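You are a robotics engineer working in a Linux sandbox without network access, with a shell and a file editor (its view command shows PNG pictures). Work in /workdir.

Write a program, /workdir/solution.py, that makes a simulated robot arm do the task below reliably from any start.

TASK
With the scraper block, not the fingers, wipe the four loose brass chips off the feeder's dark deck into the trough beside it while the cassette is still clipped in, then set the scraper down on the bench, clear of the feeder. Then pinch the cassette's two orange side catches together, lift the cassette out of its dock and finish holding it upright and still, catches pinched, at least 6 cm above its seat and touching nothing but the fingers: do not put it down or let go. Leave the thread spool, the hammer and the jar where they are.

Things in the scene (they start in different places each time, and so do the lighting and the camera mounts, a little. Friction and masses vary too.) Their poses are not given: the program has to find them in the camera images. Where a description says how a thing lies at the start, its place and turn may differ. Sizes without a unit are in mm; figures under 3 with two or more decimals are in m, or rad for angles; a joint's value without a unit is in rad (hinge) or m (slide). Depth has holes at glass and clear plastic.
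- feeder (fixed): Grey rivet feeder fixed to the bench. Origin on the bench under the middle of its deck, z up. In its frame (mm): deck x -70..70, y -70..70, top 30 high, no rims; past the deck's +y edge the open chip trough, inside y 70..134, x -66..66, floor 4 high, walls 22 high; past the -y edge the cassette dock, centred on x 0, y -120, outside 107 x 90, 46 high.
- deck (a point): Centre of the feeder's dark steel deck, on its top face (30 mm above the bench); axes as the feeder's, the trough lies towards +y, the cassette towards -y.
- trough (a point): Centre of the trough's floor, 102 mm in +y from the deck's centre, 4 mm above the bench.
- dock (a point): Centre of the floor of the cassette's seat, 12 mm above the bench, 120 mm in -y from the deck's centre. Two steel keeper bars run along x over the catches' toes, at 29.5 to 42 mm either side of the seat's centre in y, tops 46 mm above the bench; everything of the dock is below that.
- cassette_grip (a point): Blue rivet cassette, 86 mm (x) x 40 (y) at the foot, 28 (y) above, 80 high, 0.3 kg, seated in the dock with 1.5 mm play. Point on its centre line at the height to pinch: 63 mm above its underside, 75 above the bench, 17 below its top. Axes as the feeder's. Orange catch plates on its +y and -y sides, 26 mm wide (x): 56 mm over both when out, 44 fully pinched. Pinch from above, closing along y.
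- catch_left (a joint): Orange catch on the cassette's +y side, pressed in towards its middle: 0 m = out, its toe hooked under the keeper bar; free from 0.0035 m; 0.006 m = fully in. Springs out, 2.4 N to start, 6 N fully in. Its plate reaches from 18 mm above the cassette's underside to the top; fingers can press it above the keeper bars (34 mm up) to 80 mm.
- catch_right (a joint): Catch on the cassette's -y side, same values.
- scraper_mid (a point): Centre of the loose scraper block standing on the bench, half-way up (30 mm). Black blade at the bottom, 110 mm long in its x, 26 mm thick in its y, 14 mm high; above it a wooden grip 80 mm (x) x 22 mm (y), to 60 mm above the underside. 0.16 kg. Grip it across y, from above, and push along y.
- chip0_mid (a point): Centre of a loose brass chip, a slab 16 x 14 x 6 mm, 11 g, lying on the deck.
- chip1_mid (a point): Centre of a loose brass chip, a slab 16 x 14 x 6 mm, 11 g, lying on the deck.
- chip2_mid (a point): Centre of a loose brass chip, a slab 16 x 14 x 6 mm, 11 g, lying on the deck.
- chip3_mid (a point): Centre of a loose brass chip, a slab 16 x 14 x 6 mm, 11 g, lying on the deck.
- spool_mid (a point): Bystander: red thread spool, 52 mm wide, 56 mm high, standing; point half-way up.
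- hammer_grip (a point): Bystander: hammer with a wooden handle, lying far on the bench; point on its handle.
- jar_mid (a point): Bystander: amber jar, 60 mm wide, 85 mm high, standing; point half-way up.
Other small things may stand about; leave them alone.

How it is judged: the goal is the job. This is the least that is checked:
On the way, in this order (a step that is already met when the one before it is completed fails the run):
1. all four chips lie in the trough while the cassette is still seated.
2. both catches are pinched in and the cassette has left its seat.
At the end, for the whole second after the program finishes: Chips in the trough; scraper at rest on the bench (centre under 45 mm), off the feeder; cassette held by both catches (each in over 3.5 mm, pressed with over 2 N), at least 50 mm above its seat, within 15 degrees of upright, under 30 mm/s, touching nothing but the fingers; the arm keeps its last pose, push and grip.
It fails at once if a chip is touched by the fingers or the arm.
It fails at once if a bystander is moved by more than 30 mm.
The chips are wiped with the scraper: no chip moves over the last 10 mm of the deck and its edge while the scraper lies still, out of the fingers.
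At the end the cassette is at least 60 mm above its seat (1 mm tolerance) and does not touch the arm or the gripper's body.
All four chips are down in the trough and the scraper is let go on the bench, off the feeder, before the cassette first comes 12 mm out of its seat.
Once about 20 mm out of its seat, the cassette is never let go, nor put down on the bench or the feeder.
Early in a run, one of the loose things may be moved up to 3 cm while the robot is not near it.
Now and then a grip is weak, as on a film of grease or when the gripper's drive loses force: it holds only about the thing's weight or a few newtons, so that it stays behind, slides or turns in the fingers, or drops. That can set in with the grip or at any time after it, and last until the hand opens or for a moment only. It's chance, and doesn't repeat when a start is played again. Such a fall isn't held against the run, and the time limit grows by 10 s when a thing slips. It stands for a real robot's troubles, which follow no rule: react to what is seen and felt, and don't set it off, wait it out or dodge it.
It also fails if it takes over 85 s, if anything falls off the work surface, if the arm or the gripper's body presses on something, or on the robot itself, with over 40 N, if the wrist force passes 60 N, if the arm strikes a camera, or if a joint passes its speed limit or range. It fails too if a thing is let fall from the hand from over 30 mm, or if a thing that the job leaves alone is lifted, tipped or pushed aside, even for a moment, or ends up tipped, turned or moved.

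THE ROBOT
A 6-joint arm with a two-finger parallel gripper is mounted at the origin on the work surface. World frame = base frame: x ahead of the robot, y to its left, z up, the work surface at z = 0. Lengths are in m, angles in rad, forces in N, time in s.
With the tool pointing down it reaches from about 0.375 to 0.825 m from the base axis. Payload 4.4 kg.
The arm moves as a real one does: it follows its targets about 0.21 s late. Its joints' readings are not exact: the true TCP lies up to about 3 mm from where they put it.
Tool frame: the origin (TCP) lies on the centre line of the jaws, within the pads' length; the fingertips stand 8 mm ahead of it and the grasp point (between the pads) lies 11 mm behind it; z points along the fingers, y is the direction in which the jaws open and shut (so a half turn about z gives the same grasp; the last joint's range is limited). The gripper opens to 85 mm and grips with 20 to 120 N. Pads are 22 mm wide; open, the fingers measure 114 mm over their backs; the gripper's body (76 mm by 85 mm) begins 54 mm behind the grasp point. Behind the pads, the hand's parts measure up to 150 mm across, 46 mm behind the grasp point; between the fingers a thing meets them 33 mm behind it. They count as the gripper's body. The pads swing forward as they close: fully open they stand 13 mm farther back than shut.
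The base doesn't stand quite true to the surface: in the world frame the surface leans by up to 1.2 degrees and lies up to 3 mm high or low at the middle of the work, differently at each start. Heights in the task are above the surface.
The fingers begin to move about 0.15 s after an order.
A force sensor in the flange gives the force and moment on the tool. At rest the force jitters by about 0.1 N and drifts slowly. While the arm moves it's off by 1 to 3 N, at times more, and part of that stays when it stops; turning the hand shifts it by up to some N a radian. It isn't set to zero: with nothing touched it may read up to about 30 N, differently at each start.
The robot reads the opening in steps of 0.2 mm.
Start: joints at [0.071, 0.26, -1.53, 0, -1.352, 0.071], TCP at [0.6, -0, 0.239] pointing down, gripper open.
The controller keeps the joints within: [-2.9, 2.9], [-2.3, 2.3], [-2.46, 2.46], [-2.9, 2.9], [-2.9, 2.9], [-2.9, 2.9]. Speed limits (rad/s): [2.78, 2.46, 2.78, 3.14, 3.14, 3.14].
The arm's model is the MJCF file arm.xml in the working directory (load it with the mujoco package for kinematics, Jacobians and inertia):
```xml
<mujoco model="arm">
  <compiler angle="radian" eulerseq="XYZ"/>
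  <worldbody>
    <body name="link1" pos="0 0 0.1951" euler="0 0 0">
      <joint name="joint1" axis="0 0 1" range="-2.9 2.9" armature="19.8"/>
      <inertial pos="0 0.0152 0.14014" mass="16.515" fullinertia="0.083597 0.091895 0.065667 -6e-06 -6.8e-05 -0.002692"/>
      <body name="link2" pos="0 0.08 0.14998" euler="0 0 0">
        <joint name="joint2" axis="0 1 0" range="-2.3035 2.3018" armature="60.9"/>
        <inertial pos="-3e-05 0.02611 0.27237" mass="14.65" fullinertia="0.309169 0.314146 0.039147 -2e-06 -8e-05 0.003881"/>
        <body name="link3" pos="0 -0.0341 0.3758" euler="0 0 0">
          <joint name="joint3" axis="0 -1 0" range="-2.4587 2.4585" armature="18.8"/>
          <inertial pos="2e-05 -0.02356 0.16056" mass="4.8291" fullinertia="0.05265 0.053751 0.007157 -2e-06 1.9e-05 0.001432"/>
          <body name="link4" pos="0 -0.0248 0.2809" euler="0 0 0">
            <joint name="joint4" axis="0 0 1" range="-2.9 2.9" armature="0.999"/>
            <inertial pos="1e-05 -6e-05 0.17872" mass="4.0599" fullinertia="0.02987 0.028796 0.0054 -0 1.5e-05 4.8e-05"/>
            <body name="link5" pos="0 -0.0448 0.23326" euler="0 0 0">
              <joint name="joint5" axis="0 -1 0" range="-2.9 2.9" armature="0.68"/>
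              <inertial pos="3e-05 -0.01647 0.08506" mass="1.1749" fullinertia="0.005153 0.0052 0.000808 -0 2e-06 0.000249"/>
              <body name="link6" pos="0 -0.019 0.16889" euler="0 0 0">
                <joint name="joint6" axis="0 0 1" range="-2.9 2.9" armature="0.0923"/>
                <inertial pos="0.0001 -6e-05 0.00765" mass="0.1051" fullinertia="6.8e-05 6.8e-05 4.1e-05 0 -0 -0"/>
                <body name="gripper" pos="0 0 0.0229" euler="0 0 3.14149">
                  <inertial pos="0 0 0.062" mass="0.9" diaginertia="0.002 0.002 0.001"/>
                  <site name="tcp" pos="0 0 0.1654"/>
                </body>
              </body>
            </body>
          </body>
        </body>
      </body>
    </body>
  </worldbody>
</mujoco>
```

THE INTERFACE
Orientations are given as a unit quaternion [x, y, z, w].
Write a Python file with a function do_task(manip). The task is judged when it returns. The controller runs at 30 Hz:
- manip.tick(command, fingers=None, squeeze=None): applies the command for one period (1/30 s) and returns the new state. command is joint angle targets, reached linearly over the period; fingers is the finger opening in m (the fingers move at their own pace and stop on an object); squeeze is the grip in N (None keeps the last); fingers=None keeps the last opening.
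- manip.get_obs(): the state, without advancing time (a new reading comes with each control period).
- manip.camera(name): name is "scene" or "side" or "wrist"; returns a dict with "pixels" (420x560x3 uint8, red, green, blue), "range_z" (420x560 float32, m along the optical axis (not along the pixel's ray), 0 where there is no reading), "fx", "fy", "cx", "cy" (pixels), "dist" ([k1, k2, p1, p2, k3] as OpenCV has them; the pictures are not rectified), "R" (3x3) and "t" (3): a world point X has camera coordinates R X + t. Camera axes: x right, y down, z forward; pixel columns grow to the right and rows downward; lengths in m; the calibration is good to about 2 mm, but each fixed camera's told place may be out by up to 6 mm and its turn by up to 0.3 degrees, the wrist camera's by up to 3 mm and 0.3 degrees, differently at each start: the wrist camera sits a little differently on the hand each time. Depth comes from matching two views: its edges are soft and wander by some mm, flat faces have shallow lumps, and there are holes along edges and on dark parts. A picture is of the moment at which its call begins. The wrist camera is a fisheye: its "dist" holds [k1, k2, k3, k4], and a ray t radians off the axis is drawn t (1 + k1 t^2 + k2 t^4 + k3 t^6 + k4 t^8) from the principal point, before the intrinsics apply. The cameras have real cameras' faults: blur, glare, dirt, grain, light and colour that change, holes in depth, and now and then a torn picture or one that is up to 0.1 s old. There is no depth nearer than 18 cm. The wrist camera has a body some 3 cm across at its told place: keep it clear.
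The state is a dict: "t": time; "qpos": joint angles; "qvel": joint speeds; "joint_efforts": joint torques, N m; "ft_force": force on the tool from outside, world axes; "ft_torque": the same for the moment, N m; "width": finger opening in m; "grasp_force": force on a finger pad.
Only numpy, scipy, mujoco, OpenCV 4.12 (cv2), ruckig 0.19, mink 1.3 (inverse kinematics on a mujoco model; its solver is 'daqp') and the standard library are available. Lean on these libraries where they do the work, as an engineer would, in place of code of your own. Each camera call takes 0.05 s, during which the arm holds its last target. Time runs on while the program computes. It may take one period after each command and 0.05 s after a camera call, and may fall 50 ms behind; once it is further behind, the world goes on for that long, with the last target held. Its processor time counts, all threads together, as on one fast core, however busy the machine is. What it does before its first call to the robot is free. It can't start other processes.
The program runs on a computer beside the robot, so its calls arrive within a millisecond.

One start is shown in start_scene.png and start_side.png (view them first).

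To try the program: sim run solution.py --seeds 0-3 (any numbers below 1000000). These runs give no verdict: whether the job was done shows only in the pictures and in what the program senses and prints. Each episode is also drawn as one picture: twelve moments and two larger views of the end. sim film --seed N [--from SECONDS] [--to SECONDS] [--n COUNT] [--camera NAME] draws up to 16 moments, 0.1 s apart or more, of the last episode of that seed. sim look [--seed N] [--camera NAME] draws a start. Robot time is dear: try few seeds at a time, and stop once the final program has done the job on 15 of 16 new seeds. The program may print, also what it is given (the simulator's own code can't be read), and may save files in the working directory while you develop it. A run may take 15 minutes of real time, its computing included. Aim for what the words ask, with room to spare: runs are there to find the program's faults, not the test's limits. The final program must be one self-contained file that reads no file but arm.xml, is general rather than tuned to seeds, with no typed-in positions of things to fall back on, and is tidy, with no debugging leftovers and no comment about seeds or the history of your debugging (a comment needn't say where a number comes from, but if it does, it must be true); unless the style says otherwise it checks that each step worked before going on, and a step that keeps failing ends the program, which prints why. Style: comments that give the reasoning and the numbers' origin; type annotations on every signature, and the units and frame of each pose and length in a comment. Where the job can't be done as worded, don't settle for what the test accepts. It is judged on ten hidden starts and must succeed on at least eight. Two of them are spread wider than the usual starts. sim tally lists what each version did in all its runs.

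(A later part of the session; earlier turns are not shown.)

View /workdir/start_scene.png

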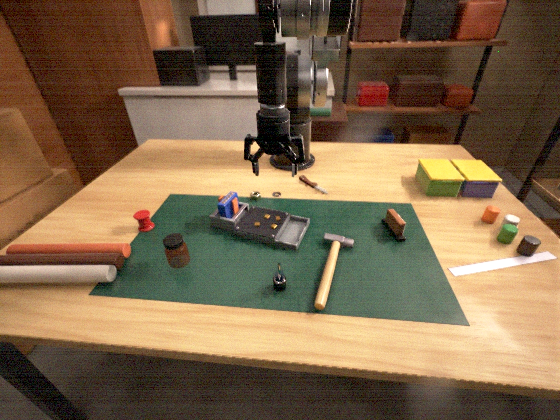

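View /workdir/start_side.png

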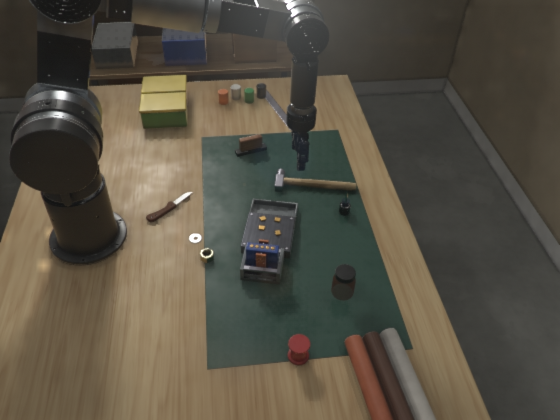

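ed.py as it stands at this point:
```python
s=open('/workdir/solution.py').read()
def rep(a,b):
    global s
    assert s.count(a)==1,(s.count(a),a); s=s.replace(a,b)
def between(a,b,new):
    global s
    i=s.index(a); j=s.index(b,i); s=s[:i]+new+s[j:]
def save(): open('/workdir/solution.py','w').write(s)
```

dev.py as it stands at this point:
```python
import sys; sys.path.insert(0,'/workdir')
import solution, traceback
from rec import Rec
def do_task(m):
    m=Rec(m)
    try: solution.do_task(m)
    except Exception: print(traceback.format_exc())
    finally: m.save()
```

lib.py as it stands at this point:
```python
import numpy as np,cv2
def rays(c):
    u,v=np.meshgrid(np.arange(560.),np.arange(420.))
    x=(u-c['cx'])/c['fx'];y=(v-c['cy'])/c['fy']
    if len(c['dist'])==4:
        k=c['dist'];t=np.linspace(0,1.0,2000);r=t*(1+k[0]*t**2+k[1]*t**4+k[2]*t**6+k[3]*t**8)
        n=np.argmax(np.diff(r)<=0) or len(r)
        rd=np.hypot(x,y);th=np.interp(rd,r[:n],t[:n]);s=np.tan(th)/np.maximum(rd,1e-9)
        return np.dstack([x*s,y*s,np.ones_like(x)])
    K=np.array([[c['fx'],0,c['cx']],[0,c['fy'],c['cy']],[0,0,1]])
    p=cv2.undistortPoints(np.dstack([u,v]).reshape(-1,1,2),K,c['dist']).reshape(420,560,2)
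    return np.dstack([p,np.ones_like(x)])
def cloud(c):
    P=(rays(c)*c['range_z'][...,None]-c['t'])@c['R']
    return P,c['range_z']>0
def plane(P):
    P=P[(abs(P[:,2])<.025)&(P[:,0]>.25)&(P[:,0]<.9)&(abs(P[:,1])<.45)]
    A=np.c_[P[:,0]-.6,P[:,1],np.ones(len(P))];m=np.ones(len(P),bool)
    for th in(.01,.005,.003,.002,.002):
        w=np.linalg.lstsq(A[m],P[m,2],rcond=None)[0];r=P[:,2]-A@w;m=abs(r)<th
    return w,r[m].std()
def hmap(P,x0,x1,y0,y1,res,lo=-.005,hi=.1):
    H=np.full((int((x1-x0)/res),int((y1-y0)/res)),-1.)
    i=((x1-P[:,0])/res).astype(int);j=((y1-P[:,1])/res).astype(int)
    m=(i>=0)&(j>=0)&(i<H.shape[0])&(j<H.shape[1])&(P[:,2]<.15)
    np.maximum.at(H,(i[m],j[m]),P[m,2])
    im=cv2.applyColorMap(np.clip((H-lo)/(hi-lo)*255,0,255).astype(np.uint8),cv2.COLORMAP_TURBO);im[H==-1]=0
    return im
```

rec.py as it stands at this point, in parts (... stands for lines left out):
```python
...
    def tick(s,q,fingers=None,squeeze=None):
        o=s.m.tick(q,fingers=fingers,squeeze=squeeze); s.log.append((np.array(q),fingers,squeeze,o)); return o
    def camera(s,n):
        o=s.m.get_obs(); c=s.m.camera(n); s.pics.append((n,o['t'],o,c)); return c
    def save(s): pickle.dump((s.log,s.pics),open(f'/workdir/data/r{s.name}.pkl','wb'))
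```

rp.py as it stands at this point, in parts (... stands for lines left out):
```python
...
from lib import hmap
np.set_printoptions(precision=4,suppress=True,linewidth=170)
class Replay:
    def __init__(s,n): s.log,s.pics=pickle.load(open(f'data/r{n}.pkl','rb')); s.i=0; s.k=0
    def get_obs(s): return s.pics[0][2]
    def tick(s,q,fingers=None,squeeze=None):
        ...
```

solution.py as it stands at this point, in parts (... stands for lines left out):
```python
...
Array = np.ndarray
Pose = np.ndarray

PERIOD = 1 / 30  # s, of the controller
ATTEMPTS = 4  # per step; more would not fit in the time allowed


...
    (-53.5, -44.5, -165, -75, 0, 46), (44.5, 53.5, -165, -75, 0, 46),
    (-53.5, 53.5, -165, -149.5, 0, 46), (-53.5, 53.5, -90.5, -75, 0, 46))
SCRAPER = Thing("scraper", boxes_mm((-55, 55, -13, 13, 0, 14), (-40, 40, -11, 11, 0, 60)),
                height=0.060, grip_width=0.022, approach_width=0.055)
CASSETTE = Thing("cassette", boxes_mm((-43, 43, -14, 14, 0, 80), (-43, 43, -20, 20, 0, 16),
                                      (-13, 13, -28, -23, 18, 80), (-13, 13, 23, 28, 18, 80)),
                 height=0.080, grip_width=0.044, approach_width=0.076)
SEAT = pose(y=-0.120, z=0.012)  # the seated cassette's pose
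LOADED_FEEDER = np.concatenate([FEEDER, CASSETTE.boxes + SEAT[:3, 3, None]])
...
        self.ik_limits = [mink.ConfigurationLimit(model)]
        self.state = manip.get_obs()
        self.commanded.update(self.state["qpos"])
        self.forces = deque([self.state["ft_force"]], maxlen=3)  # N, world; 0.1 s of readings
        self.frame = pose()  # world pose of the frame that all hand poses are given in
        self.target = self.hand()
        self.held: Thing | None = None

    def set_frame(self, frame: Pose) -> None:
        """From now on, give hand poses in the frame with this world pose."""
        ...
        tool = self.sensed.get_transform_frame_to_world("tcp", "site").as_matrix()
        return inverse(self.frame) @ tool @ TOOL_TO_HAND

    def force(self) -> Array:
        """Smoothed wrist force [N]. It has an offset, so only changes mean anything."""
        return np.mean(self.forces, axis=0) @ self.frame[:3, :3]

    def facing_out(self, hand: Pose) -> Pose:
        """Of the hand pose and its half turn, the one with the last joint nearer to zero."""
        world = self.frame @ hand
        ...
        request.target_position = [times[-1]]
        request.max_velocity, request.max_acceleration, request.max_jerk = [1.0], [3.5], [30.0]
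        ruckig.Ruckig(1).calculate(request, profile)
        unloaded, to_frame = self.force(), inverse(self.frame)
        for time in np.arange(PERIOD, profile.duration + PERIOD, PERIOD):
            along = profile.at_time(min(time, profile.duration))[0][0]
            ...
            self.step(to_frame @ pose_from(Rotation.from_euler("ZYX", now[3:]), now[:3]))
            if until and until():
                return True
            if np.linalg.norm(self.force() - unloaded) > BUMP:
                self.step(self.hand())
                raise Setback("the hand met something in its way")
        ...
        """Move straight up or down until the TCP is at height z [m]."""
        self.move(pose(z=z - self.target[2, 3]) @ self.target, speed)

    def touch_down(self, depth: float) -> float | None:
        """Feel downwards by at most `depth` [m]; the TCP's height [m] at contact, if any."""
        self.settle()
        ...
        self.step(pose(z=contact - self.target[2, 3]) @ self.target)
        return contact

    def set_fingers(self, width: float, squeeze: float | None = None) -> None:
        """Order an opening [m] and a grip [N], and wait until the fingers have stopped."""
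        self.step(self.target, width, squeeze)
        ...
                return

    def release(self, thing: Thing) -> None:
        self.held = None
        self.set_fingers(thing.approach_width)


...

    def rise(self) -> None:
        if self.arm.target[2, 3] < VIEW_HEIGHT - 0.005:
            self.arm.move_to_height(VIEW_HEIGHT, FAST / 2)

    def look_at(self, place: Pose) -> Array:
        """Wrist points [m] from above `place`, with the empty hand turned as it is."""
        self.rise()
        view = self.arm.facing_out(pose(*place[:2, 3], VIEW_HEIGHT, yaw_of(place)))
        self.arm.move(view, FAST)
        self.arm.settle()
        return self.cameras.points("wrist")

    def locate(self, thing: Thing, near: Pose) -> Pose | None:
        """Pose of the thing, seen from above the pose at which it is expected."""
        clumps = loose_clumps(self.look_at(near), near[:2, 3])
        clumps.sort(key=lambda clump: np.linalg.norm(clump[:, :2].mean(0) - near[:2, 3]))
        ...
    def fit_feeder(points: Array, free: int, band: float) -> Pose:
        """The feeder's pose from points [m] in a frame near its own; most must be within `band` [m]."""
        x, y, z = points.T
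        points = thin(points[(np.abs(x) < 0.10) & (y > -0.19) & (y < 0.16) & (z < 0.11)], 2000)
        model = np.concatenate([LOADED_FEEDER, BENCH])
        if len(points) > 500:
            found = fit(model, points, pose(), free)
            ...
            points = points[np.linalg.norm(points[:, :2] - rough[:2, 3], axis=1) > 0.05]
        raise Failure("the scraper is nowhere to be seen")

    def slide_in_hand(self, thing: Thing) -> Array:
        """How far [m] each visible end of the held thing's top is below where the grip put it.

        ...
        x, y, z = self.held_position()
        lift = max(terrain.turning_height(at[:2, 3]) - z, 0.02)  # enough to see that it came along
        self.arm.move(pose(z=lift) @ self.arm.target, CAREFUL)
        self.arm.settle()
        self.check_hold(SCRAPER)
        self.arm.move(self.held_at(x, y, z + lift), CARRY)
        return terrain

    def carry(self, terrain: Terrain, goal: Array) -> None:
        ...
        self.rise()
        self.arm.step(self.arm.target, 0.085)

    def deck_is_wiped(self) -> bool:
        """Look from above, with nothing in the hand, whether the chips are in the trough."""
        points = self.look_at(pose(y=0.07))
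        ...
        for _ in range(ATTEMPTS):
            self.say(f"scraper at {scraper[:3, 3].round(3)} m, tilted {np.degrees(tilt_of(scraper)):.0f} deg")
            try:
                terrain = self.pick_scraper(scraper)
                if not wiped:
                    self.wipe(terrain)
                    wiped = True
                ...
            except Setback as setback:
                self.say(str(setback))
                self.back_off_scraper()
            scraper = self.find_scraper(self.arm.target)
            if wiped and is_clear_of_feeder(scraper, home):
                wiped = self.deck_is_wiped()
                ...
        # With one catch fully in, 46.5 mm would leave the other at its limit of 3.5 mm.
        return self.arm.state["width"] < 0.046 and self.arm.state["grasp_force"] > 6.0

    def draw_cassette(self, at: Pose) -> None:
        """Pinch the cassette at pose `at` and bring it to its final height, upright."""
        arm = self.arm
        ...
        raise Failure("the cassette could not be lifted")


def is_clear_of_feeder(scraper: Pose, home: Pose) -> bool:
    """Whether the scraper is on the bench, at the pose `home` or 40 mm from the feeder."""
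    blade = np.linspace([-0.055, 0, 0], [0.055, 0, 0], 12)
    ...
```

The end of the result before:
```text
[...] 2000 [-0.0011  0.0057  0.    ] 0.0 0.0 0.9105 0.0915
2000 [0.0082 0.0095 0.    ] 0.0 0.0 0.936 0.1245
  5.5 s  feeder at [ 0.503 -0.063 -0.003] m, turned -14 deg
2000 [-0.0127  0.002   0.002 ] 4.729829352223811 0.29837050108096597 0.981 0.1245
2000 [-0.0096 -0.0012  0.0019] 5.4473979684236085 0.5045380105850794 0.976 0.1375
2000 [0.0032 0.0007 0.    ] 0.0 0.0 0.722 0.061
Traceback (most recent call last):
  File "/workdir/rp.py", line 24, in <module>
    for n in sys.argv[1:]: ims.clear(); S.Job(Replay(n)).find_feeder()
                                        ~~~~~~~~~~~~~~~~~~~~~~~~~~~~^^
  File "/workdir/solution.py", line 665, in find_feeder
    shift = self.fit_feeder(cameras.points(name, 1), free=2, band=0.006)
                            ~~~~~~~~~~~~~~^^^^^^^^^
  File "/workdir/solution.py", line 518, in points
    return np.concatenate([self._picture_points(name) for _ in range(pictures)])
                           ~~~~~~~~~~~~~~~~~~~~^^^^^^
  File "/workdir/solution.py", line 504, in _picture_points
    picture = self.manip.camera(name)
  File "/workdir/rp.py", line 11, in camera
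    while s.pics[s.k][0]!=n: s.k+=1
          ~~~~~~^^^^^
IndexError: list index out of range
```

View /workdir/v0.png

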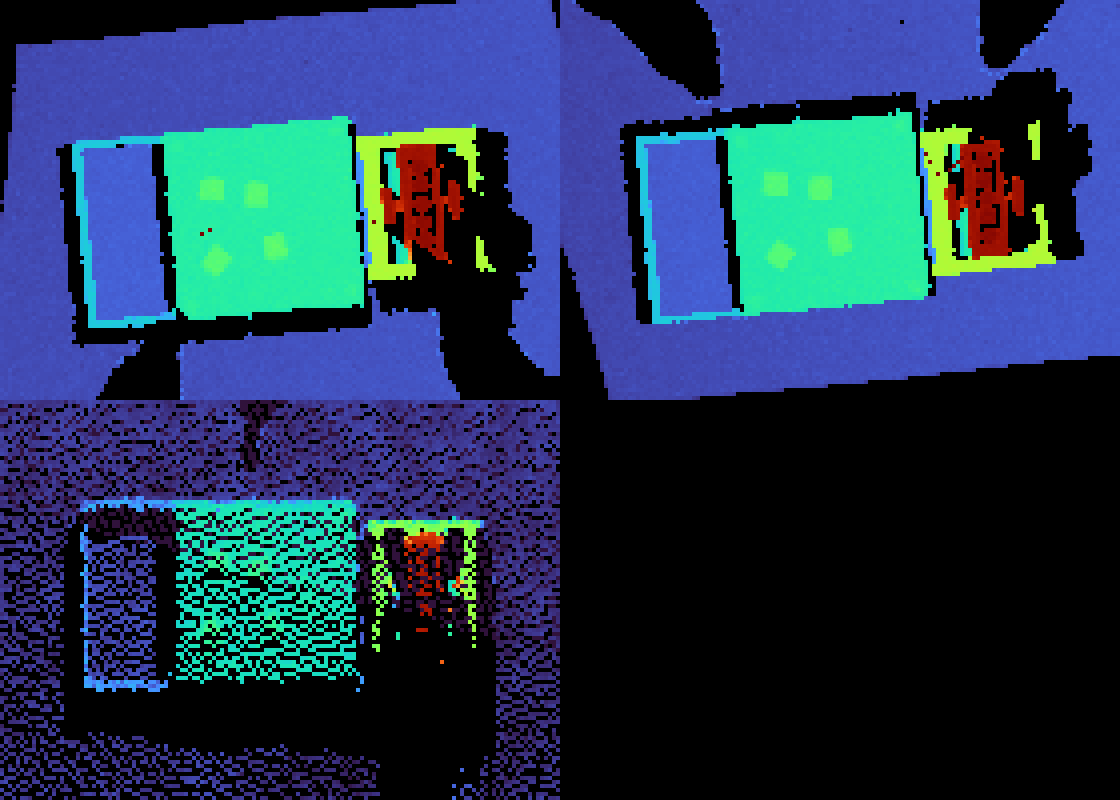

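```bash
cd /workdir; python - <<'E'
from ed import *
rep('''        points = thin(points[(np.abs(x) < 0.10) & (y > -0.19) & (y < 0.16) & (z < 0.11)], 2000)
''','''        nearby = (np.abs(x) < 0.10) & (y > -0.19) & (y < 0.16) & (z > -0.02) & (z < 0.11)
        points = thin(points[nearby], 2000)
''')
rep("approach_width=0.055","approach_width=0.046")
rep("approach_width=0.076","approach_width=0.080")
between("FEEL = ","REACH = ",'''FEEL = 0.005  # m/s: the arm is so stiff and heavy that meeting the bench at 12 mm/s gave 60 N
TURN_RATE = 1.8  # rad/s, which leaves the wrist room for the base's share of a turn
BUMP = 25.0  # N: well over the sensor's error in motion, well under the 60 N allowed
TOUCH = 4.0  # N, just over the sensor's error in motion
''')
rep('''        self.target = self.hand()
''','''        self.target = self.hand()
        self.unloaded = self.state["ft_force"]  # N, world: the reading with nothing touched
''')
between("    def force(self)","    def facing_out",'''    def tare(self) -> None:
        """Take the present wrist force as zero; its offset shifts as the hand moves and turns."""
        self.unloaded = np.mean(self.forces, axis=0)

    def force(self) -> Array:
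        """Smoothed wrist force [N] since the last tare."""
        return (np.mean(self.forces, axis=0) - self.unloaded) @ self.frame[:3, :3]

''')
rep("maxlen=3)  # N, world; 0.1 s of readings","maxlen=2)  # N, world")
rep("unloaded, to_frame = self.force(), inverse(self.frame)","to_frame = inverse(self.frame)")
rep("np.linalg.norm(self.force() - unloaded) > BUMP","np.linalg.norm(self.force()) > BUMP")
between("    def touch_down","    def set_fingers",'''    def touch_down(self, depth: float) -> None:
        """Feel downwards until something is met, by at most `depth` [m]."""
        self.settle(tolerance=0.0015)
        self.tare()
        if self.follow([pose(z=-depth) @ self.target], FEEL, until=lambda: self.force()[2] > TOUCH):
            # Aim 1 mm above the contact, to cancel the 1 mm that the lagging arm has yet to go.
            self.step(pose(z=self.hand()[2, 3] + 0.001 - self.target[2, 3]) @ self.target)
        print("DBG touch",self.state['t'], self.hand()[2,3].round(4), self.force().round(1))

''')
rep("        self.held = None\n        self.set_fingers(thing","        \"\"\"Open the fingers clear of the thing.\"\"\"\n        self.held = None\n        self.set_fingers(thing")
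between("SQUEEZE = ","class Job",'''LIGHT_GRIP = 20.0  # N, the least there is: plenty for the 1.6 N scraper, yet it yields in a knock
FIRM_GRIP = 45.0  # N, for the 3 N cassette, whose catches push back with 6 N
SLIDE = 0.008  # m that a held thing may seem to have slid: twice the fixed cameras' error
LIFT = 0.085  # m above the seat: the 60 mm asked for, with room for a slide


''')
rep('''holds

    def say''','''holds
        self.sag = 0.0  # m by which that thing has since been seen to slide down

    def say''')
rep('''        self.arm.settle()
        return self.cameras.points("wrist")

    def locate''','''        self.arm.settle()
        self.arm.tare()
        return self.cameras.points("wrist")

    def locate''')
between("    def slide_in_hand","    def deck_is_wiped",'''    def measure_sag(self, thing: Thing) -> float:
        """See how far [m] the held thing's lower end hangs below where the grip put it.

        The thing is too near for the wrist camera's depth, so the fixed cameras are asked.
        """
        self.arm.settle()
        top = self.arm.hand() @ inverse(self.grip) @ pose(z=thing.height)
        points = self.cameras.fixed_points(2, ceiling=top[2, 3] + 0.03)
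        x, y, z = transform(inverse(top), points).T
        # Each end of its top shows beside the 22 mm wide fingers, for as long as it is in them.
        column = (np.abs(y) < 0.018) & (z > -0.045) & (z < 0.012)
        ends = [z[column & (side * x > 0.020) & (side * x < 0.045)] for side in (1, -1)]
        drops = [-np.percentile(end, 85) for end in ends if len(end) >= 15]
        self.say(f"DBG slide {np.round(drops,4)} {[len(e) for e in ends]} w {self.arm.state['width']:.4f} g {self.arm.state['grasp_force']:.1f}")
        if not drops:
            raise Setback(f"the {thing.name} is not to be seen in the fingers")
        # If it has turned, its corners are lower still than these points 32 mm from its middle.
        sag = max(drops) + 0.35 * np.ptp(drops)
        self.sag = sag if sag > SLIDE / 2 else 0.0
        return self.sag

    # Gripping.

    def straddle(self, thing: Thing, at: Pose, dip: float = 0.0) -> None:
        """Bring the open fingers down around the thing at pose `at`, by way of `dip` [m] too low."""
        arm = self.arm
        hand = arm.facing_out(at @ thing.grip)
        arm.step(arm.target, thing.approach_width)
        arm.move(hand @ pose(z=0.055), FAST / 2)  # the fingertips 19 mm short of its top
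        arm.settle()
        arm.move(hand @ pose(z=-dip), CAREFUL)
        arm.settle(tolerance=0.001)
        if dip:
            arm.move(hand, CAREFUL / 2)
            arm.settle(tolerance=0.0006)
        arm.tare()

    def close_on(self, thing: Thing) -> None:
        """Grip the thing between the fingers lightly, and check the opening it leaves."""
        arm = self.arm
        arm.set_fingers(0.0, LIGHT_GRIP)
        # If it cannot give way sideways the hand must, at 0.4 mm/s per N, until both pads bear alike.
        for _ in range(round(1.5 / PERIOD)):
            sideways = arm.force() @ arm.target[:3, 1]
            if abs(sideways) < 3.0:
                break
            arm.step(arm.target @ pose(y=np.clip(0.0004 * sideways, -FEEL, FEEL) * PERIOD))
        self.say(f"DBG close {arm.force().round(1)} {arm.target[:3,3].round(4)} w {arm.state['width']:.4f} g {arm.state['grasp_force']:.1f}")
        if abs(arm.state["width"] - thing.grip_width) > 0.003:
            raise Setback(f"the fingers stopped at {1000 * arm.state['width']:.0f} mm on the {thing.name}")
        self.grip, self.sag, arm.held = thing.grip, 0.0, thing

    def held_at(self, x: float, y: float, z: float, yaw: float = 0.0) -> Pose:
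        """Hand pose that holds the gripped thing upright with its underside at (x, y, z) [m]."""
        return self.arm.facing_out(pose(x, y, z + self.sag, yaw)) @ self.grip

    def held_position(self) -> Array:
        """Where [m] the hand's target puts the middle of the gripped thing's underside."""
        return (self.arm.target @ inverse(self.grip))[:3, 3] - [0, 0, self.sag]

    # The scraper.

    def stand_on(self, surface: float) -> None:
        """Lower the scraper until it meets the surface at height `surface` [m]."""
        gap = self.held_position()[2] - surface
        start = min(gap, SLIDE)  # from there on by feel, in case it hangs lower than it seemed
        self.arm.move(pose(z=start - gap) @ self.arm.target, CAREFUL / 2)
        self.arm.touch_down(max(start, 0) + 0.005)

    def lift_scraper(self, height: float) -> None:
        """Lift the freshly gripped scraper to `height` [m] and see that it came along."""
        surface = self.held_position()[2]
        self.arm.move(pose(z=max(height - surface, 0.018)) @ self.arm.target, CAREFUL)
        if self.measure_sag(SCRAPER) > SLIDE:
            self.stand_on(surface)
            self.arm.release(SCRAPER)
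            raise Setback("the scraper slid in the fingers")

    def pick_scraper(self, at: Pose, terrain: Terrain) -> None:
        """Lift the scraper from pose `at` and turn it square to the feeder."""
        self.straddle(SCRAPER, at)
        self.close_on(SCRAPER)
        self.lift_scraper(terrain.turning_height(at[:2, 3]))
        self.arm.move(self.held_at(*self.held_position()), CARRY)

    def carry(self, terrain: Terrain, goal: Array) -> None:
        """Take the scraper to above the point `goal` [m], no lower than it."""
        route = terrain.route(self.held_position()[:2], goal[:2])
        route[-1, 2] = max(route[-1, 2], goal[2])
        hand = pose(z=self.sag, yaw=yaw_of(self.arm.target)) @ self.grip
        self.say(f"DBG route {(route[::5]*1000).round().astype(int).tolist()}")
        self.arm.follow([pose(*position) @ hand for position in route], CARRY)

    def hover(self, y: float) -> Array:
        """Wrist points [m] with the blade hovering over the deck at y [m]."""
        self.arm.move(self.held_at(0, y, HOVER), CARRY)
        self.arm.settle()
        return self.cameras.points("wrist")

    def stroke(self, chips: list[Array]) -> None:
        """Land the blade behind the chips (cells [m]) and push them over the deck's edge."""
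        arm = self.arm
        cells = np.concatenate(chips)
        # The blade is 110 mm long. Chips spread wider than 90 mm are left for the next stroke.
        x = min((cells[:, 0].min() + cells[:, 0].max()) / 2, cells[:, 0].min() + 0.045)
        rearmost = cells[np.abs(cells[:, 0] - x) < 0.062, 1].min()
        # 10 mm behind the chips if there is room, but with the blade 3 mm short of the dock.
        y = max(rearmost - 0.010 - BLADE_HALF_THICKNESS, -0.059)
        if y + BLADE_HALF_THICKNESS > rearmost - 0.001:
            raise Failure("a chip lies too near the dock for the blade to get behind it")
        arm.move(self.held_at(x, y, HOVER), CARRY)
        arm.settle(tolerance=0.002)
        self.stand_on(DECK_TOP)
        # Joint friction lets the moving hand stray by up to 5 mm, nearly a chip's height, and
        # it is too stiff to be pressed on the deck. So the pads are eased to 0.3 mm either side:
        # they steer and push the scraper, while its own weight keeps its blade on the deck.
        arm.set_fingers(SCRAPER.grip_width + 0.0006)
        self.sag = 0.0
        arm.move(self.held_at(x, y, DECK_TOP), CAREFUL)
        # The blade's face goes 10 mm past the edge, with the scraper's middle still on the deck.
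        arm.move(self.held_at(x, DECK_HALF + 0.010 - BLADE_HALF_THICKNESS, DECK_TOP), CAREFUL)
        arm.settle(tolerance=0.002)
        # Back from the edge before lifting, so that a scraper that slips stays on the deck.
        arm.move(self.held_at(0, HOVER_FRONT, DECK_TOP), CAREFUL)
        arm.settle(tolerance=0.002)
        arm.tare()
        self.close_on(SCRAPER)
        self.lift_scraper(HOVER)

    def wipe(self, terrain: Terrain) -> None:
        """Stroke until no chip shows on the deck."""
        self.carry(terrain, np.array([0, HOVER_FRONT, HOVER]))
        self.measure_sag(SCRAPER)
        points = self.hover(HOVER_FRONT)
        for _ in range(ATTEMPTS):
            chips = chips_on_deck(np.concatenate([points, self.hover(HOVER_REAR)]))
            self.say(f"DBG chips {[(c.mean(0).round(3).tolist(), len(c)*4) for c in chips]}")
            if not chips:
                return
            self.stroke(chips)
            points = self.hover(HOVER_FRONT)
            if not chips_on_deck(points):
                return
        raise Failure("chips stay on the deck stroke after stroke")

    def put_back(self, terrain: Terrain, home: Pose) -> None:
        """Stand the scraper at the pose `home` on the bench and let go."""
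        x, y, surface = home[:3, 3]
        z = terrain.turning_height(home[:2, 3])
        self.carry(terrain, np.array([x, y, z]))
        self.arm.move(self.held_at(x, y, z, yaw_of(home)), CARRY)
        self.measure_sag(SCRAPER)
        self.stand_on(surface)
        self.arm.release(SCRAPER)

    def back_off(self, terrain: Terrain, home: Pose) -> None:
        """After a setback, free the hand; a scraper still in it is taken `home`, not dropped."""
        arm = self.arm
        try:
            if arm.held:
                arm.tare()
                arm.move(pose(z=0.03) @ arm.target, CAREFUL)
                self.measure_sag(SCRAPER)
                arm.tare()
                self.put_back(terrain, home)
        except Setback as setback:
            self.say(str(setback))
            if arm.held:
                raise
        if arm.state["width"] > SCRAPER.grip_width / 2:  # shut fingers may be lifted off as they are
            arm.release(SCRAPER)

''')
rep("LIGHT_GRIP = ","HOVER_FRONT, HOVER_REAR = 0.025, -0.030  # m, y: each shows the 40 mm strip that the other hides\nLIGHT_GRIP = ")
between('''            try:
                terrain = self.pick''',"            scraper = self.find_scraper(self.arm",'''            if tilt_of(scraper) > np.radians(40):
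                raise Failure("the scraper has fallen over")
            terrain = Terrain(self.cameras.fixed_points(1, ceiling=0.14), scraper,
                              base=inverse(self.arm.frame)[:2, 3])
            try:
                self.pick_scraper(scraper, terrain)
                if not wiped:
                    self.wipe(terrain)
                    wiped = True
                self.put_back(terrain, home)
            except Setback as setback:
                self.say(str(setback))
                self.back_off(terrain, home)
''')
rep('''            self.arm.move_to_height(VIEW_HEIGHT, FAST / 2)
''','''            self.arm.move_to_height(VIEW_HEIGHT, FAST / 2)
''')
rep('''        self.arm.move(view, FAST)
''','''        self.arm.step(self.arm.target, width=0.085)  # open fingers hide least
        self.arm.move(view, FAST)
''')
between("    def draw_cassette","def is_clear_of",'''    def unclip(self, at: Pose) -> None:
        """Pinch the cassette at pose `at`; if it is seated, see that it starts to come along."""
        arm = self.arm
        # A joint that reverses sticks for some mm, and the dock has only 1.5 mm of play. Coming
        # to the grip from below leaves every joint already moving the way the lift needs.
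        self.straddle(CASSETTE, at, dip=0.005)
        self.close_on(CASSETTE)
        arm.set_fingers(0.0, FIRM_GRIP)
        if at[2, 3] > SEAT[2, 3] + 0.004:
            return
        arm.move(arm.target @ pose(z=0.013), CAREFUL / 3)  # under 20 mm it may still be let go
        if self.measure_sag(CASSETTE) > SLIDE / 2 or not self.catches_pinched():
            raise Setback("the cassette did not come along with its catches in")

    def hold_up(self) -> None:
        """Bring the pinched cassette to its final height, upright, and see that it stays."""
        arm = self.arm
        for _ in range(ATTEMPTS):
            short = SEAT[2, 3] + LIFT - self.held_position()[2]
            if short > SLIDE:
                arm.move(arm.target @ pose(z=short), CAREFUL * 2 / 3)
                arm.move(self.held_at(*self.held_position(), yaw_of(arm.target)), CAREFUL)
            self.measure_sag(CASSETTE)
            arm.wait(0.1)  # for a fresh reading of the fingers
            height = self.held_position()[2] - SEAT[2, 3]
            if height > LIFT - SLIDE and self.catches_pinched():
                return self.say(f"holding the cassette {1000 * height:.0f} mm above its seat")
        raise Failure("the cassette does not stay put in the fingers")

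    def lift_cassette(self) -> None:
        """Take the cassette out of its dock, starting afresh whenever it slips."""
        arm = self.arm
        for _ in range(ATTEMPTS):
            at = self.locate(CASSETTE, SEAT)
            if at is None or tilt_of(at) > np.radians(40):
                raise Failure("the cassette is not standing at its dock")
            self.say(f"cassette at {at[:3, 3].round(4)} m, tilted {np.degrees(tilt_of(at)):.0f} deg {np.degrees(yaw_of(at)):.1f}")
            try:
                self.unclip(at)
                return self.hold_up()
            except Setback as setback:
                self.say(str(setback))
                if arm.held:
                    risen = self.held_position()[2] - at[2, 3]
                    if risen > 0.018:  # too far out to be let go
                        raise
                    arm.touch_down(max(risen, 0.001))
                arm.release(CASSETTE)
        raise Failure("the cassette could not be lifted")


''')
save()
E
time sim run dev.py --seeds 1-2
```

```text
seed 1: stopped at 56.58 s: the program stopped with an error, or used up its computing time (56.58 s, 1.42 s of it while the program computed)
  peaks (forces smoothed over 0.04 s; joint_speed as a share of its limit): {'wrist_N': 25.73, 'joint_speed': 0.7}
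  printed:
    Traceback (most recent call last):
      File "/workdir/dev.py", line 8, in do_task
        finally: m.save()
                 ~~~~~~^^
      File "/workdir/rec.py", line 11, in save
        def save(s): pickle.dump((s.log,s.pics),open(f'/workdir/data/r{s.name}.pkl','wb'))
                     ~~~~~~~~~~~^^^^^^^^^^^^^^^^^^^^^^^^^^^^^^^^^^^^^^^^^^^^^^^^^^^^^^^^^^
    OSError: [Errno 27] File too large
    log 57726
      5.5 s  feeder at [ 0.575 -0.022 -0.001] m, turned 16 deg
      8.8 s  scraper at [-0.138 -0.346 -0.002] m, tilted 0 deg
     12.2 s  DBG close [1.1 0.3 7. ] [-0.138  -0.3456  0.0299] w 0.0218 g 21.7
     13.3 s  DBG slide [0.0015 0.0009] [546, 256] w 0.0218 g 20.6
     14.3 s  DBG route [[-138, -346, 29], [-187, -348, 15], [-207, -308, 15], [-207, -258, 15], [-207, -208, 15], [-207, -158, 15], [-187, -108, 25], [-147, -58, 25], [-147, -8, 15], [-117, 22, 45], [-67, 22, 45], [-17, 22, 45]]
     19.1 s  DBG slide [0.0019 0.0031] [273, 203] w 0.0218 g 20.6
     20.6 s  DBG chips [([-0.027, 0.04], 228), ([-0.019, -0.007], 188), ([0.02, 0.004], 236), ([0.027, 0.037], 236)]
    DBG touch 24.4833 0.0621 [-2.6  0.4 12. ]
     28.8 s  DBG close [ 0.2 -0.4 -1.7] [0.    0.025 0.062] w 0.0218 g 20.4
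     29.9 s  DBG slide [0.0008 0.0046] [300, 187] w 0.0218 g 20.4
     30.9 s  DBG route [[0, 25, 45], [-57, 22, 45], [-107, 22, 45], [-147, 2, 25], [-147, -48, 22], [-177, -98, 27], [-207, -148, 18], [-207, -198, 15], [-207, -248, 15], [-207, -298, 15], [-197, -345, 15], [-147, -348, 29]]
     36.9 s  DBG slide [ 0.0008 -0.0005] [573, 235] w 0.0218 g 20.4
    DBG touch 40.85 0.0296 [0.4 0.1 9.3]
     45.4 s  0 chips on the deck, 3.9 chips' volume in the trough
     47.1 s  cassette at [-0.0011 -0.1185  0.0118] m, tilted 0 deg -179.9
     52.5 s  DBG close [-1.1  0.5  3.6] [-0.0011 -0.1185  0.0638] w 0.0422 g 20.0
     53.9 s  DBG slide [0.0028 0.0016] [275, 275] w 0.0396 g 45.8
     56.3 s  DBG slide [0.0051 0.0036] [288, 300] w 0.0396 g 45.8
     56.6 s  holding the cassette 79 mm above its seat
seed 2: stopped at 68.17 s: the program stopped with an error, or used up its computing time (68.17 s, 1.53 s of it while the program computed)
  peaks (forces smoothed over 0.04 s; joint_speed as a share of its limit): {'wrist_N': 10.7, 'joint_speed': 0.58}
  printed:
    Traceback (most recent call last):
      File "/workdir/dev.py", line 8, in do_task
        finally: m.save()
                 ~~~~~~^^
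      File "/workdir/rec.py", line 11, in save
        def save(s): pickle.dump((s.log,s.pics),open(f'/workdir/data/r{s.name}.pkl','wb'))
                     ~~~~~~~~~~~^^^^^^^^^^^^^^^^^^^^^^^^^^^^^^^^^^^^^^^^^^^^^^^^^^^^^^^^^^
    OSError: [Errno 27] File too large
    log 01894
      5.6 s  feeder at [ 0.501 -0.063 -0.003] m, turned -14 deg
      8.7 s  scraper at [-0.069 -0.284 -0.001] m, tilted 0 deg
     12.3 s  DBG close [-1.2 -2.8 10. ] [-0.0688 -0.2842  0.0306] w 0.0218 g 22.2
     13.5 s  DBG slide [0.0015 0.0029] [416, 149] w 0.0218 g 20.7
     14.2 s  DBG route [[-69, -284, 15], [-17, -287, 15], [33, -284, 15], [83, -237, 15], [133, -197, 15], [143, -147, 15], [143, -97, 15], [143, -47, 15], [143, 3, 35], [103, 23, 45], [53, 23, 45], [3, 23, 45]]
     19.4 s  DBG slide [0.0028 0.0144] [407, 132] w 0.0218 g 20.6
     21.6 s  DBG chips [([-0.025, 0.002], 256), ([-0.014, 0.043], 216), ([0.021, 0.003], 244), ([0.02, 0.04], 232)]
    DBG touch 26.3667 0.0758 [-0.  -0.4 -0.7]
     31.0 s  DBG close [0.1 1.8 8.5] [-0.     0.025  0.062] w 0.0218 g 21.0
     32.0 s  DBG slide [0.0027 0.0118] [337, 110] w 0.0218 g 19.7
    DBG touch 36.0667 0.0723 [ 0.3 -0.1  0.1]
     36.5 s  the scraper slid in the fingers
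     38.2 s  scraper at [0.004 0.019 0.03 ] m, tilted 0 deg
     41.7 s  DBG close [0.7 0.3 7.6] [0.0035 0.019  0.0621] w 0.0218 g 21.9
     42.8 s  DBG slide [0.0025 0.0092] [387, 131] w 0.0218 g 20.6
    DBG touch 45.8667 0.0688 [0.3 0.4 0. ]
     46.3 s  the scraper slid in the fingers
     48.0 s  scraper at [0.003 0.017 0.03 ] m, tilted 0 deg
     51.6 s  DBG close [ 0.9 -1.4  6.5] [0.003  0.0173 0.0621] w 0.0218 g 22.0
     52.7 s  DBG slide [0.0024 0.0136] [383, 114] w 0.0218 g 20.9
    DBG touch 54.5667 0.0762 [-0.  -0.1  0.8]
     55.0 s  the scraper slid in the fingers
     56.7 s  scraper at [0.004 0.019 0.03 ] m, tilted 0 deg
     60.2 s  DBG close [-0.6  0.4  7.8] [0.0044 0.0191 0.062 ] w 0.0218 g 22.0
     61.4 s  DBG slide [0.0033 0.0117] [385, 115] w 0.0218 g 20.6
    DBG touch 65.9333 0.0719 [-0.5 -0.3  0.2]
     66.4 s  the scraper slid in the fingers
     68.1 s  stopped: the scraper could not be brought through the wipe
seed 1 drawn, picture: /workdir/pics/film_8_1.png
seed 2 drawn, picture: /workdir/pics/film_8_2.png
2 run

real	2m31.632s
user	0m0.071s
sys	0m0.020s
```

View /workdir/pics/film_8_1.png

```bash
cd /workdir; ls -la data; sim film --seed 2 --from 24 --to 33 --n 12 --camera wrist
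```

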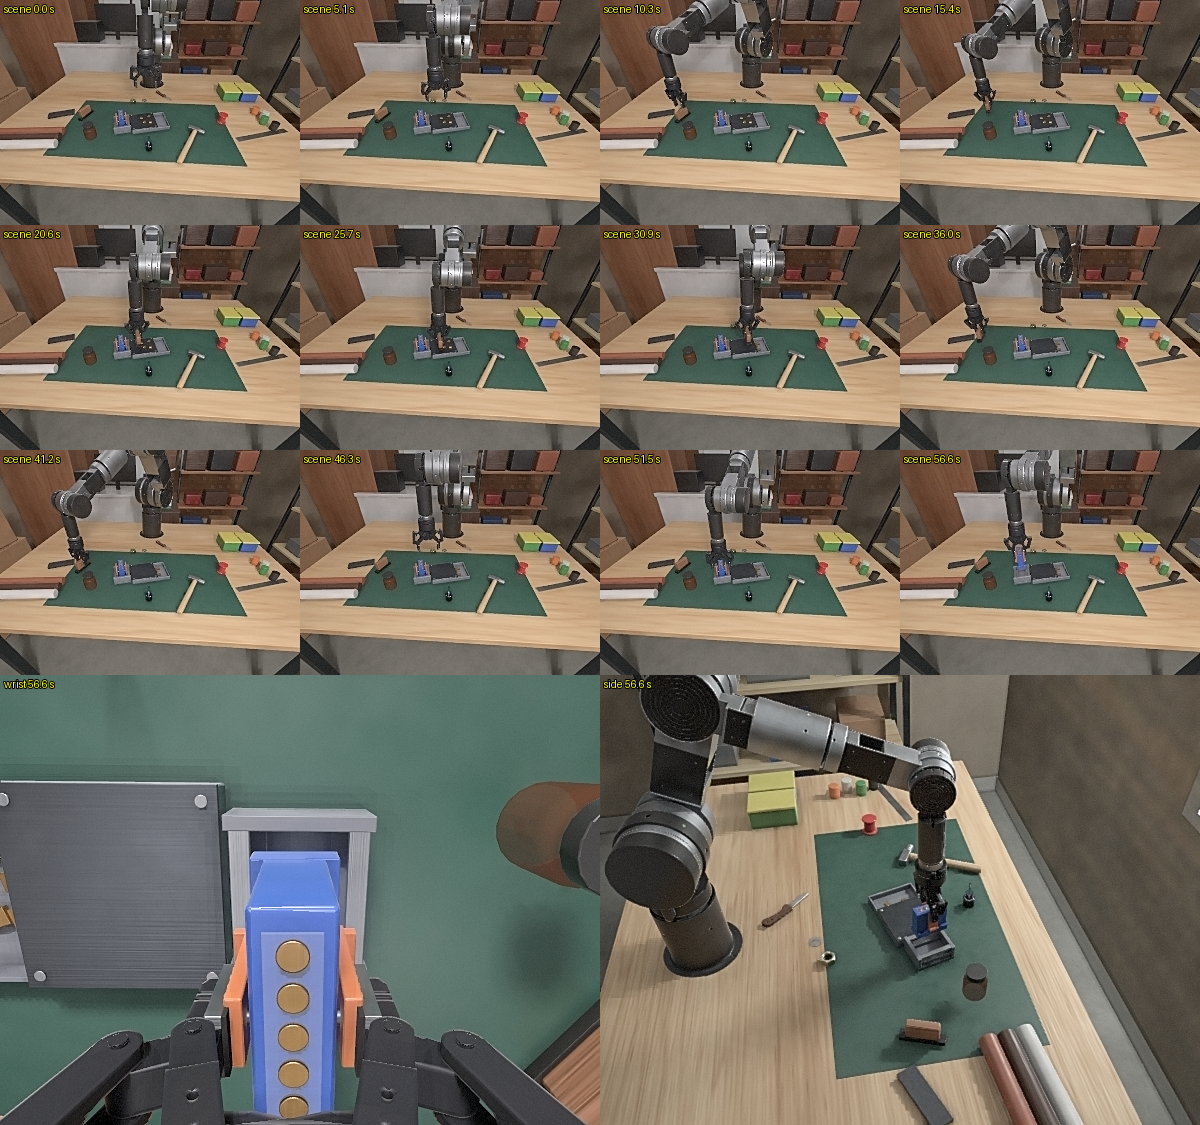

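```text
total 198856
drwxr-xr-x 2 agent agent     4096 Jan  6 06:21 .
drwxr-xr-x 4 agent agent     4096 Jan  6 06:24 ..
-rw-r--r-- 1 agent agent 19766470 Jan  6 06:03 p0_1175_93625.pkl
-rw-r--r-- 1 agent agent 19766470 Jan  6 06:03 p1_1176_94841.pkl
-rw-r--r-- 1 agent agent 67108864 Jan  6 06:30 r01894.pkl
-rw-r--r-- 1 agent agent 67108864 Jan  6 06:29 r57726.pkl
-rw-r--r-- 1 agent agent 14930722 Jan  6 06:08 r76627.pkl
-rw-r--r-- 1 agent agent 14930722 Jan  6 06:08 r77845.pkl
picture: /workdir/pics/part_0_2.png
```

View /workdir/pics/part_0_2.png

```bash
cd /workdir; rm data/r01894.pkl data/r57726.pkl; python - <<'E'
s=open('rec.py').read()
s=s.replace("s.pics.append((n,o['t'],o,c))","s.pics.append((n,o['t'],o,dict(c,pixels=None,range_z=(np.minimum(c['range_z'],6)*1e4+.5).astype(np.uint16))))")
s=s.replace("pickle.dump((s.log,s.pics),","pickle.dump((s.log,s.pics[:130]),")
s+='''
def load(n):
    log,pics=pickle.load(open(f'/workdir/data/r{n}.pkl','rb'))
    for p in pics: p[3]['range_z']=(p[3]['range_z']*1e-4).astype(np.float32)
    return log,pics
'''
open('rec.py','w').write(s)
s=open('rp.py').read().replace("pickle.load(open(f'data/r{n}.pkl','rb'))","load(n)").replace("from lib","from rec import load\nfrom lib");open('rp.py','w').write(s)
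from ed import *
rep("FIRM_GRIP = 45.0","FIRM_GRIP = 30.0")
rep('''        if not drops:''','''        DBG.append((thing.name, self.arm.state['t'], np.c_[x,y,z][(abs(x)<.09)&(abs(y)<.06)&(z>-.11)]))
        if not drops:''')
rep("PERIOD = 1 / 30","DBG=[]\nPERIOD = 1 / 30")
rep("sag = max(drops) + 0.35 * np.ptp(drops)","sag = abs(min(drops))")
save()
E
sed -i 's/finally: m.save()/finally: m.save(); import pickle; pickle.dump(solution.DBG,open(f"data\/d{m.name}.pkl","wb"))/' dev.py
time sim run dev.py --seeds 2-4
```

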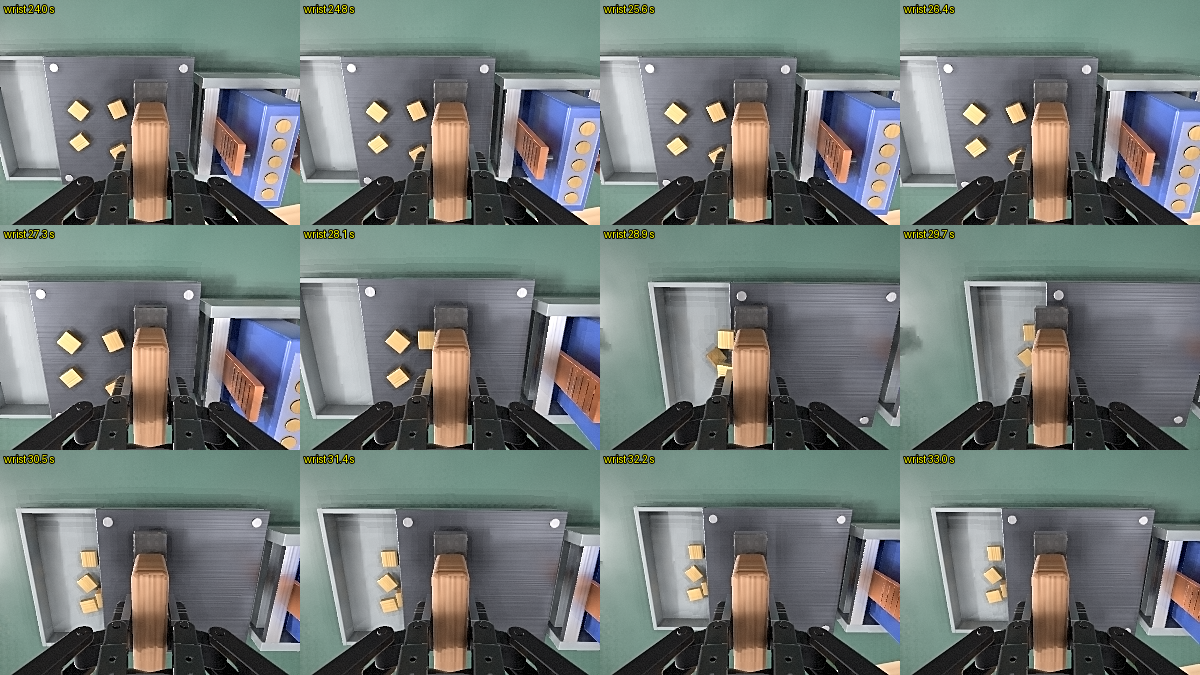

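```text
seed 2: ran (54.63 s, 1.53 s of it while the program computed)
  peaks (forces smoothed over 0.04 s; joint_speed as a share of its limit): {'wrist_N': 32.58, 'joint_speed': 0.58}
  printed:
    log 01894
      5.4 s  feeder at [ 0.502 -0.063 -0.003] m, turned -14 deg
      8.6 s  scraper at [-0.069 -0.28  -0.001] m, tilted 0 deg
     12.0 s  DBG close [0.2 1.5 8.9] [-0.0694 -0.2796  0.0305] w 0.0218 g 23.6
     13.1 s  DBG slide [0.0021 0.0017] [405, 166] w 0.0218 g 22.4
     13.7 s  DBG route [[-69, -280, 24], [-22, -290, 15], [28, -290, 15], [78, -250, 23], [125, -200, 61], [132, -150, 23], [148, -100, 15], [148, -50, 15], [148, 0, 25], [108, 20, 45], [58, 20, 45], [8, 20, 45]]
     19.1 s  DBG slide [0.0024 0.0121] [439, 124] w 0.0218 g 22.4
     20.5 s  DBG chips [([-0.023, 0.005], 124), ([-0.014, 0.044], 220), ([0.021, 0.003], 240), ([0.02, 0.041], 236)]
    DBG touch 24.7 0.062 [-3.2 -0.7 22.3]
     28.9 s  DBG close [0.5 1.9 8.3] [0.    0.025 0.062] w 0.0218 g 21.0
     29.9 s  DBG slide [0.0028 0.0088] [420, 129] w 0.0218 g 19.7
     30.2 s  DBG route [[0, 25, 45], [48, 20, 45], [98, 20, 45], [145, 10, 35], [148, -40, 15], [148, -90, 15], [128, -140, 19], [128, -190, 50], [88, -240, 27], [38, -286, 15], [-12, -290, 15], [-62, -286, 21]]
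     36.1 s  DBG slide [0.0015 0.0005] [411, 148] w 0.0218 g 19.7
    DBG touch 39.6 0.0308 [-1.5  1.1 19.2]
     43.9 s  0 chips on the deck, 4.3 chips' volume in the trough
     45.6 s  cassette at [-0.0005 -0.1218  0.0122] m, tilted 0 deg 179.4
     51.4 s  DBG close [-2.8  1.7 10.1] [-0.0005 -0.1199  0.0642] w 0.0424 g 19.0
     51.8 s  the hand met something in its way
    DBG touch 52.5 0.0654 [  2.1   6.2 -18.7]
     53.1 s  stopped: the hand met something in its way
seed 3: ran (54.88 s, 1.74 s of it while the program computed)
  peaks (forces smoothed over 0.04 s; joint_speed as a share of its limit): {'wrist_N': 25.28, 'joint_speed': 0.57}
  printed:
    log 43735
      5.9 s  feeder at [ 0.577 -0.096 -0.002] m, turned 3 deg
      9.2 s  scraper at [-0.045  0.425  0.001] m, tilted 0 deg
     12.6 s  DBG close [-0.2 -0.5  8.6] [-0.0452  0.4246  0.0333] w 0.0224 g 20.1
     13.6 s  DBG slide [0.0044 0.007 ] [286, 164] w 0.0224 g 19.2
     14.2 s  DBG route [[-45, 425, 15], [-39, 374, 25], [-39, 324, 25], [-39, 274, 15], [-39, 224, 15], [-32, 174, 37], [-9, 124, 40], [1, 74, 45], [0, 25, 58]]
     17.9 s  DBG slide [0.0029 0.005 ] [289, 186] w 0.0224 g 19.2
     20.2 s  DBG chips [([-0.027, 0.043], 264), ([-0.018, -0.005], 188), ([0.012, 0.048], 248), ([0.019, 0.002], 240)]
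    DBG touch 24.3833 0.0617 [-0.2 -0.3 21.5]
     28.6 s  DBG close [-0.1 -0.2 -1.7] [0.    0.025 0.062] w 0.0218 g 20.1
     29.7 s  DBG slide [0.0024 0.0028] [284, 191] w 0.0218 g 20.1
     30.1 s  DBG route [[0, 25, 45], [1, 74, 45], [-9, 124, 40], [-32, 174, 37], [-49, 224, 15], [-49, 274, 15], [-49, 324, 25], [-49, 374, 25], [-45, 425, 15]]
     34.3 s  DBG slide [0.0042 0.0086] [266, 140] w 0.0218 g 20.1
    DBG touch 38.2833 0.0333 [-4.1  0.6 25.2]
     42.7 s  0 chips on the deck, 3.8 chips' volume in the trough
     44.2 s  cassette at [-0.0015 -0.1196  0.0117] m, tilted 0 deg -179.9
     49.5 s  DBG close [-0.9  0.4  1.9] [-0.0015 -0.1196  0.0637] w 0.0422 g 20.3
     50.9 s  DBG slide [ 0.0031 -0.0007] [329, 253] w 0.0410 g 30.8
     53.3 s  DBG slide [0.0026 0.0018] [307, 265] w 0.0410 g 30.8
     53.6 s  holding the cassette 85 mm above its seat
seed 4: ran (61.46 s, 1.23 s of it while the program computed)
  peaks (forces smoothed over 0.04 s; joint_speed as a share of its limit): {'wrist_N': 29.77, 'joint_speed': 0.58}
  printed:
    log 76627
      5.6 s  feeder at [0.478 0.135 0.002] m, turned -14 deg
      9.0 s  scraper at [ 0.077 -0.594 -0.002] m, tilted 0 deg
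     12.5 s  DBG close [1.  0.5 6.5] [ 0.0771 -0.5937  0.0296] w 0.0218 g 21.8
     13.6 s  DBG slide [-0.0001  0.    ] [172, 264] w 0.0218 g 20.8
     14.6 s  DBG route [[77, -594, 15], [124, -589, 15], [174, -576, 19], [204, -529, 15], [204, -479, 15], [194, -429, 20], [164, -379, 15], [164, -329, 15], [164, -279, 15], [161, -229, 15], [154, -179, 15], [154, -129, 15], [154, -79, 25], [114, -29, 45], [64, 17, 45], [14, 21, 45]]
     21.1 s  DBG slide [0.0023 0.0104] [322, 95] w 0.0218 g 20.7
     22.6 s  DBG chips [([-0.015, 0.002], 216), ([-0.013, 0.047], 240), ([0.021, 0.005], 232), ([0.026, 0.046], 232)]
    DBG touch 26.825 0.0618 [-4.3 -0.8 19.4]
     31.1 s  DBG close [-1.1  2.   9.2] [0.    0.025 0.062] w 0.0218 g 21.0
     32.1 s  DBG slide [0.0017 0.0135] [299, 73] w 0.0218 g 19.6
     32.4 s  DBG route [[0, 25, 45], [44, -26, 45], [94, -29, 45], [144, -59, 40], [191, -109, 15], [194, -159, 15], [194, -209, 15], [201, -259, 15], [204, -309, 15], [204, -359, 15], [204, -409, 15], [204, -459, 15], [204, -509, 15], [194, -559, 15], [144, -599, 15], [94, -599, 15]]
     40.0 s  DBG slide [-0.0014  0.001 ] [107, 270] w 0.0218 g 19.6
    DBG touch 43.525 0.0296 [ 0.7  2.4 12. ]
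     48.8 s  0 chips on the deck, 3.6 chips' volume in the trough
     50.6 s  cassette at [-0.0012 -0.1207  0.0116] m, tilted 0 deg 178.9
     56.0 s  DBG close [-2.8  0.4 10.9] [-0.0012 -0.1207  0.0636] w 0.0426 g 19.0
     57.5 s  DBG slide [0.003  0.0153] [366, 66] w 0.0410 g 31.3
     59.9 s  DBG slide [0.0042 0.0083] [403, 86] w 0.0410 g 31.4
     60.2 s  holding the cassette 81 mm above its seat
seed 2 drawn, picture: /workdir/pics/film_11_2.png
seed 3 drawn, picture: /workdir/pics/film_11_3.png
seed 4 drawn, picture: /workdir/pics/film_11_4.png
3 run

real	1m49.179s
user	0m0.039s
sys	0m0.008s
```

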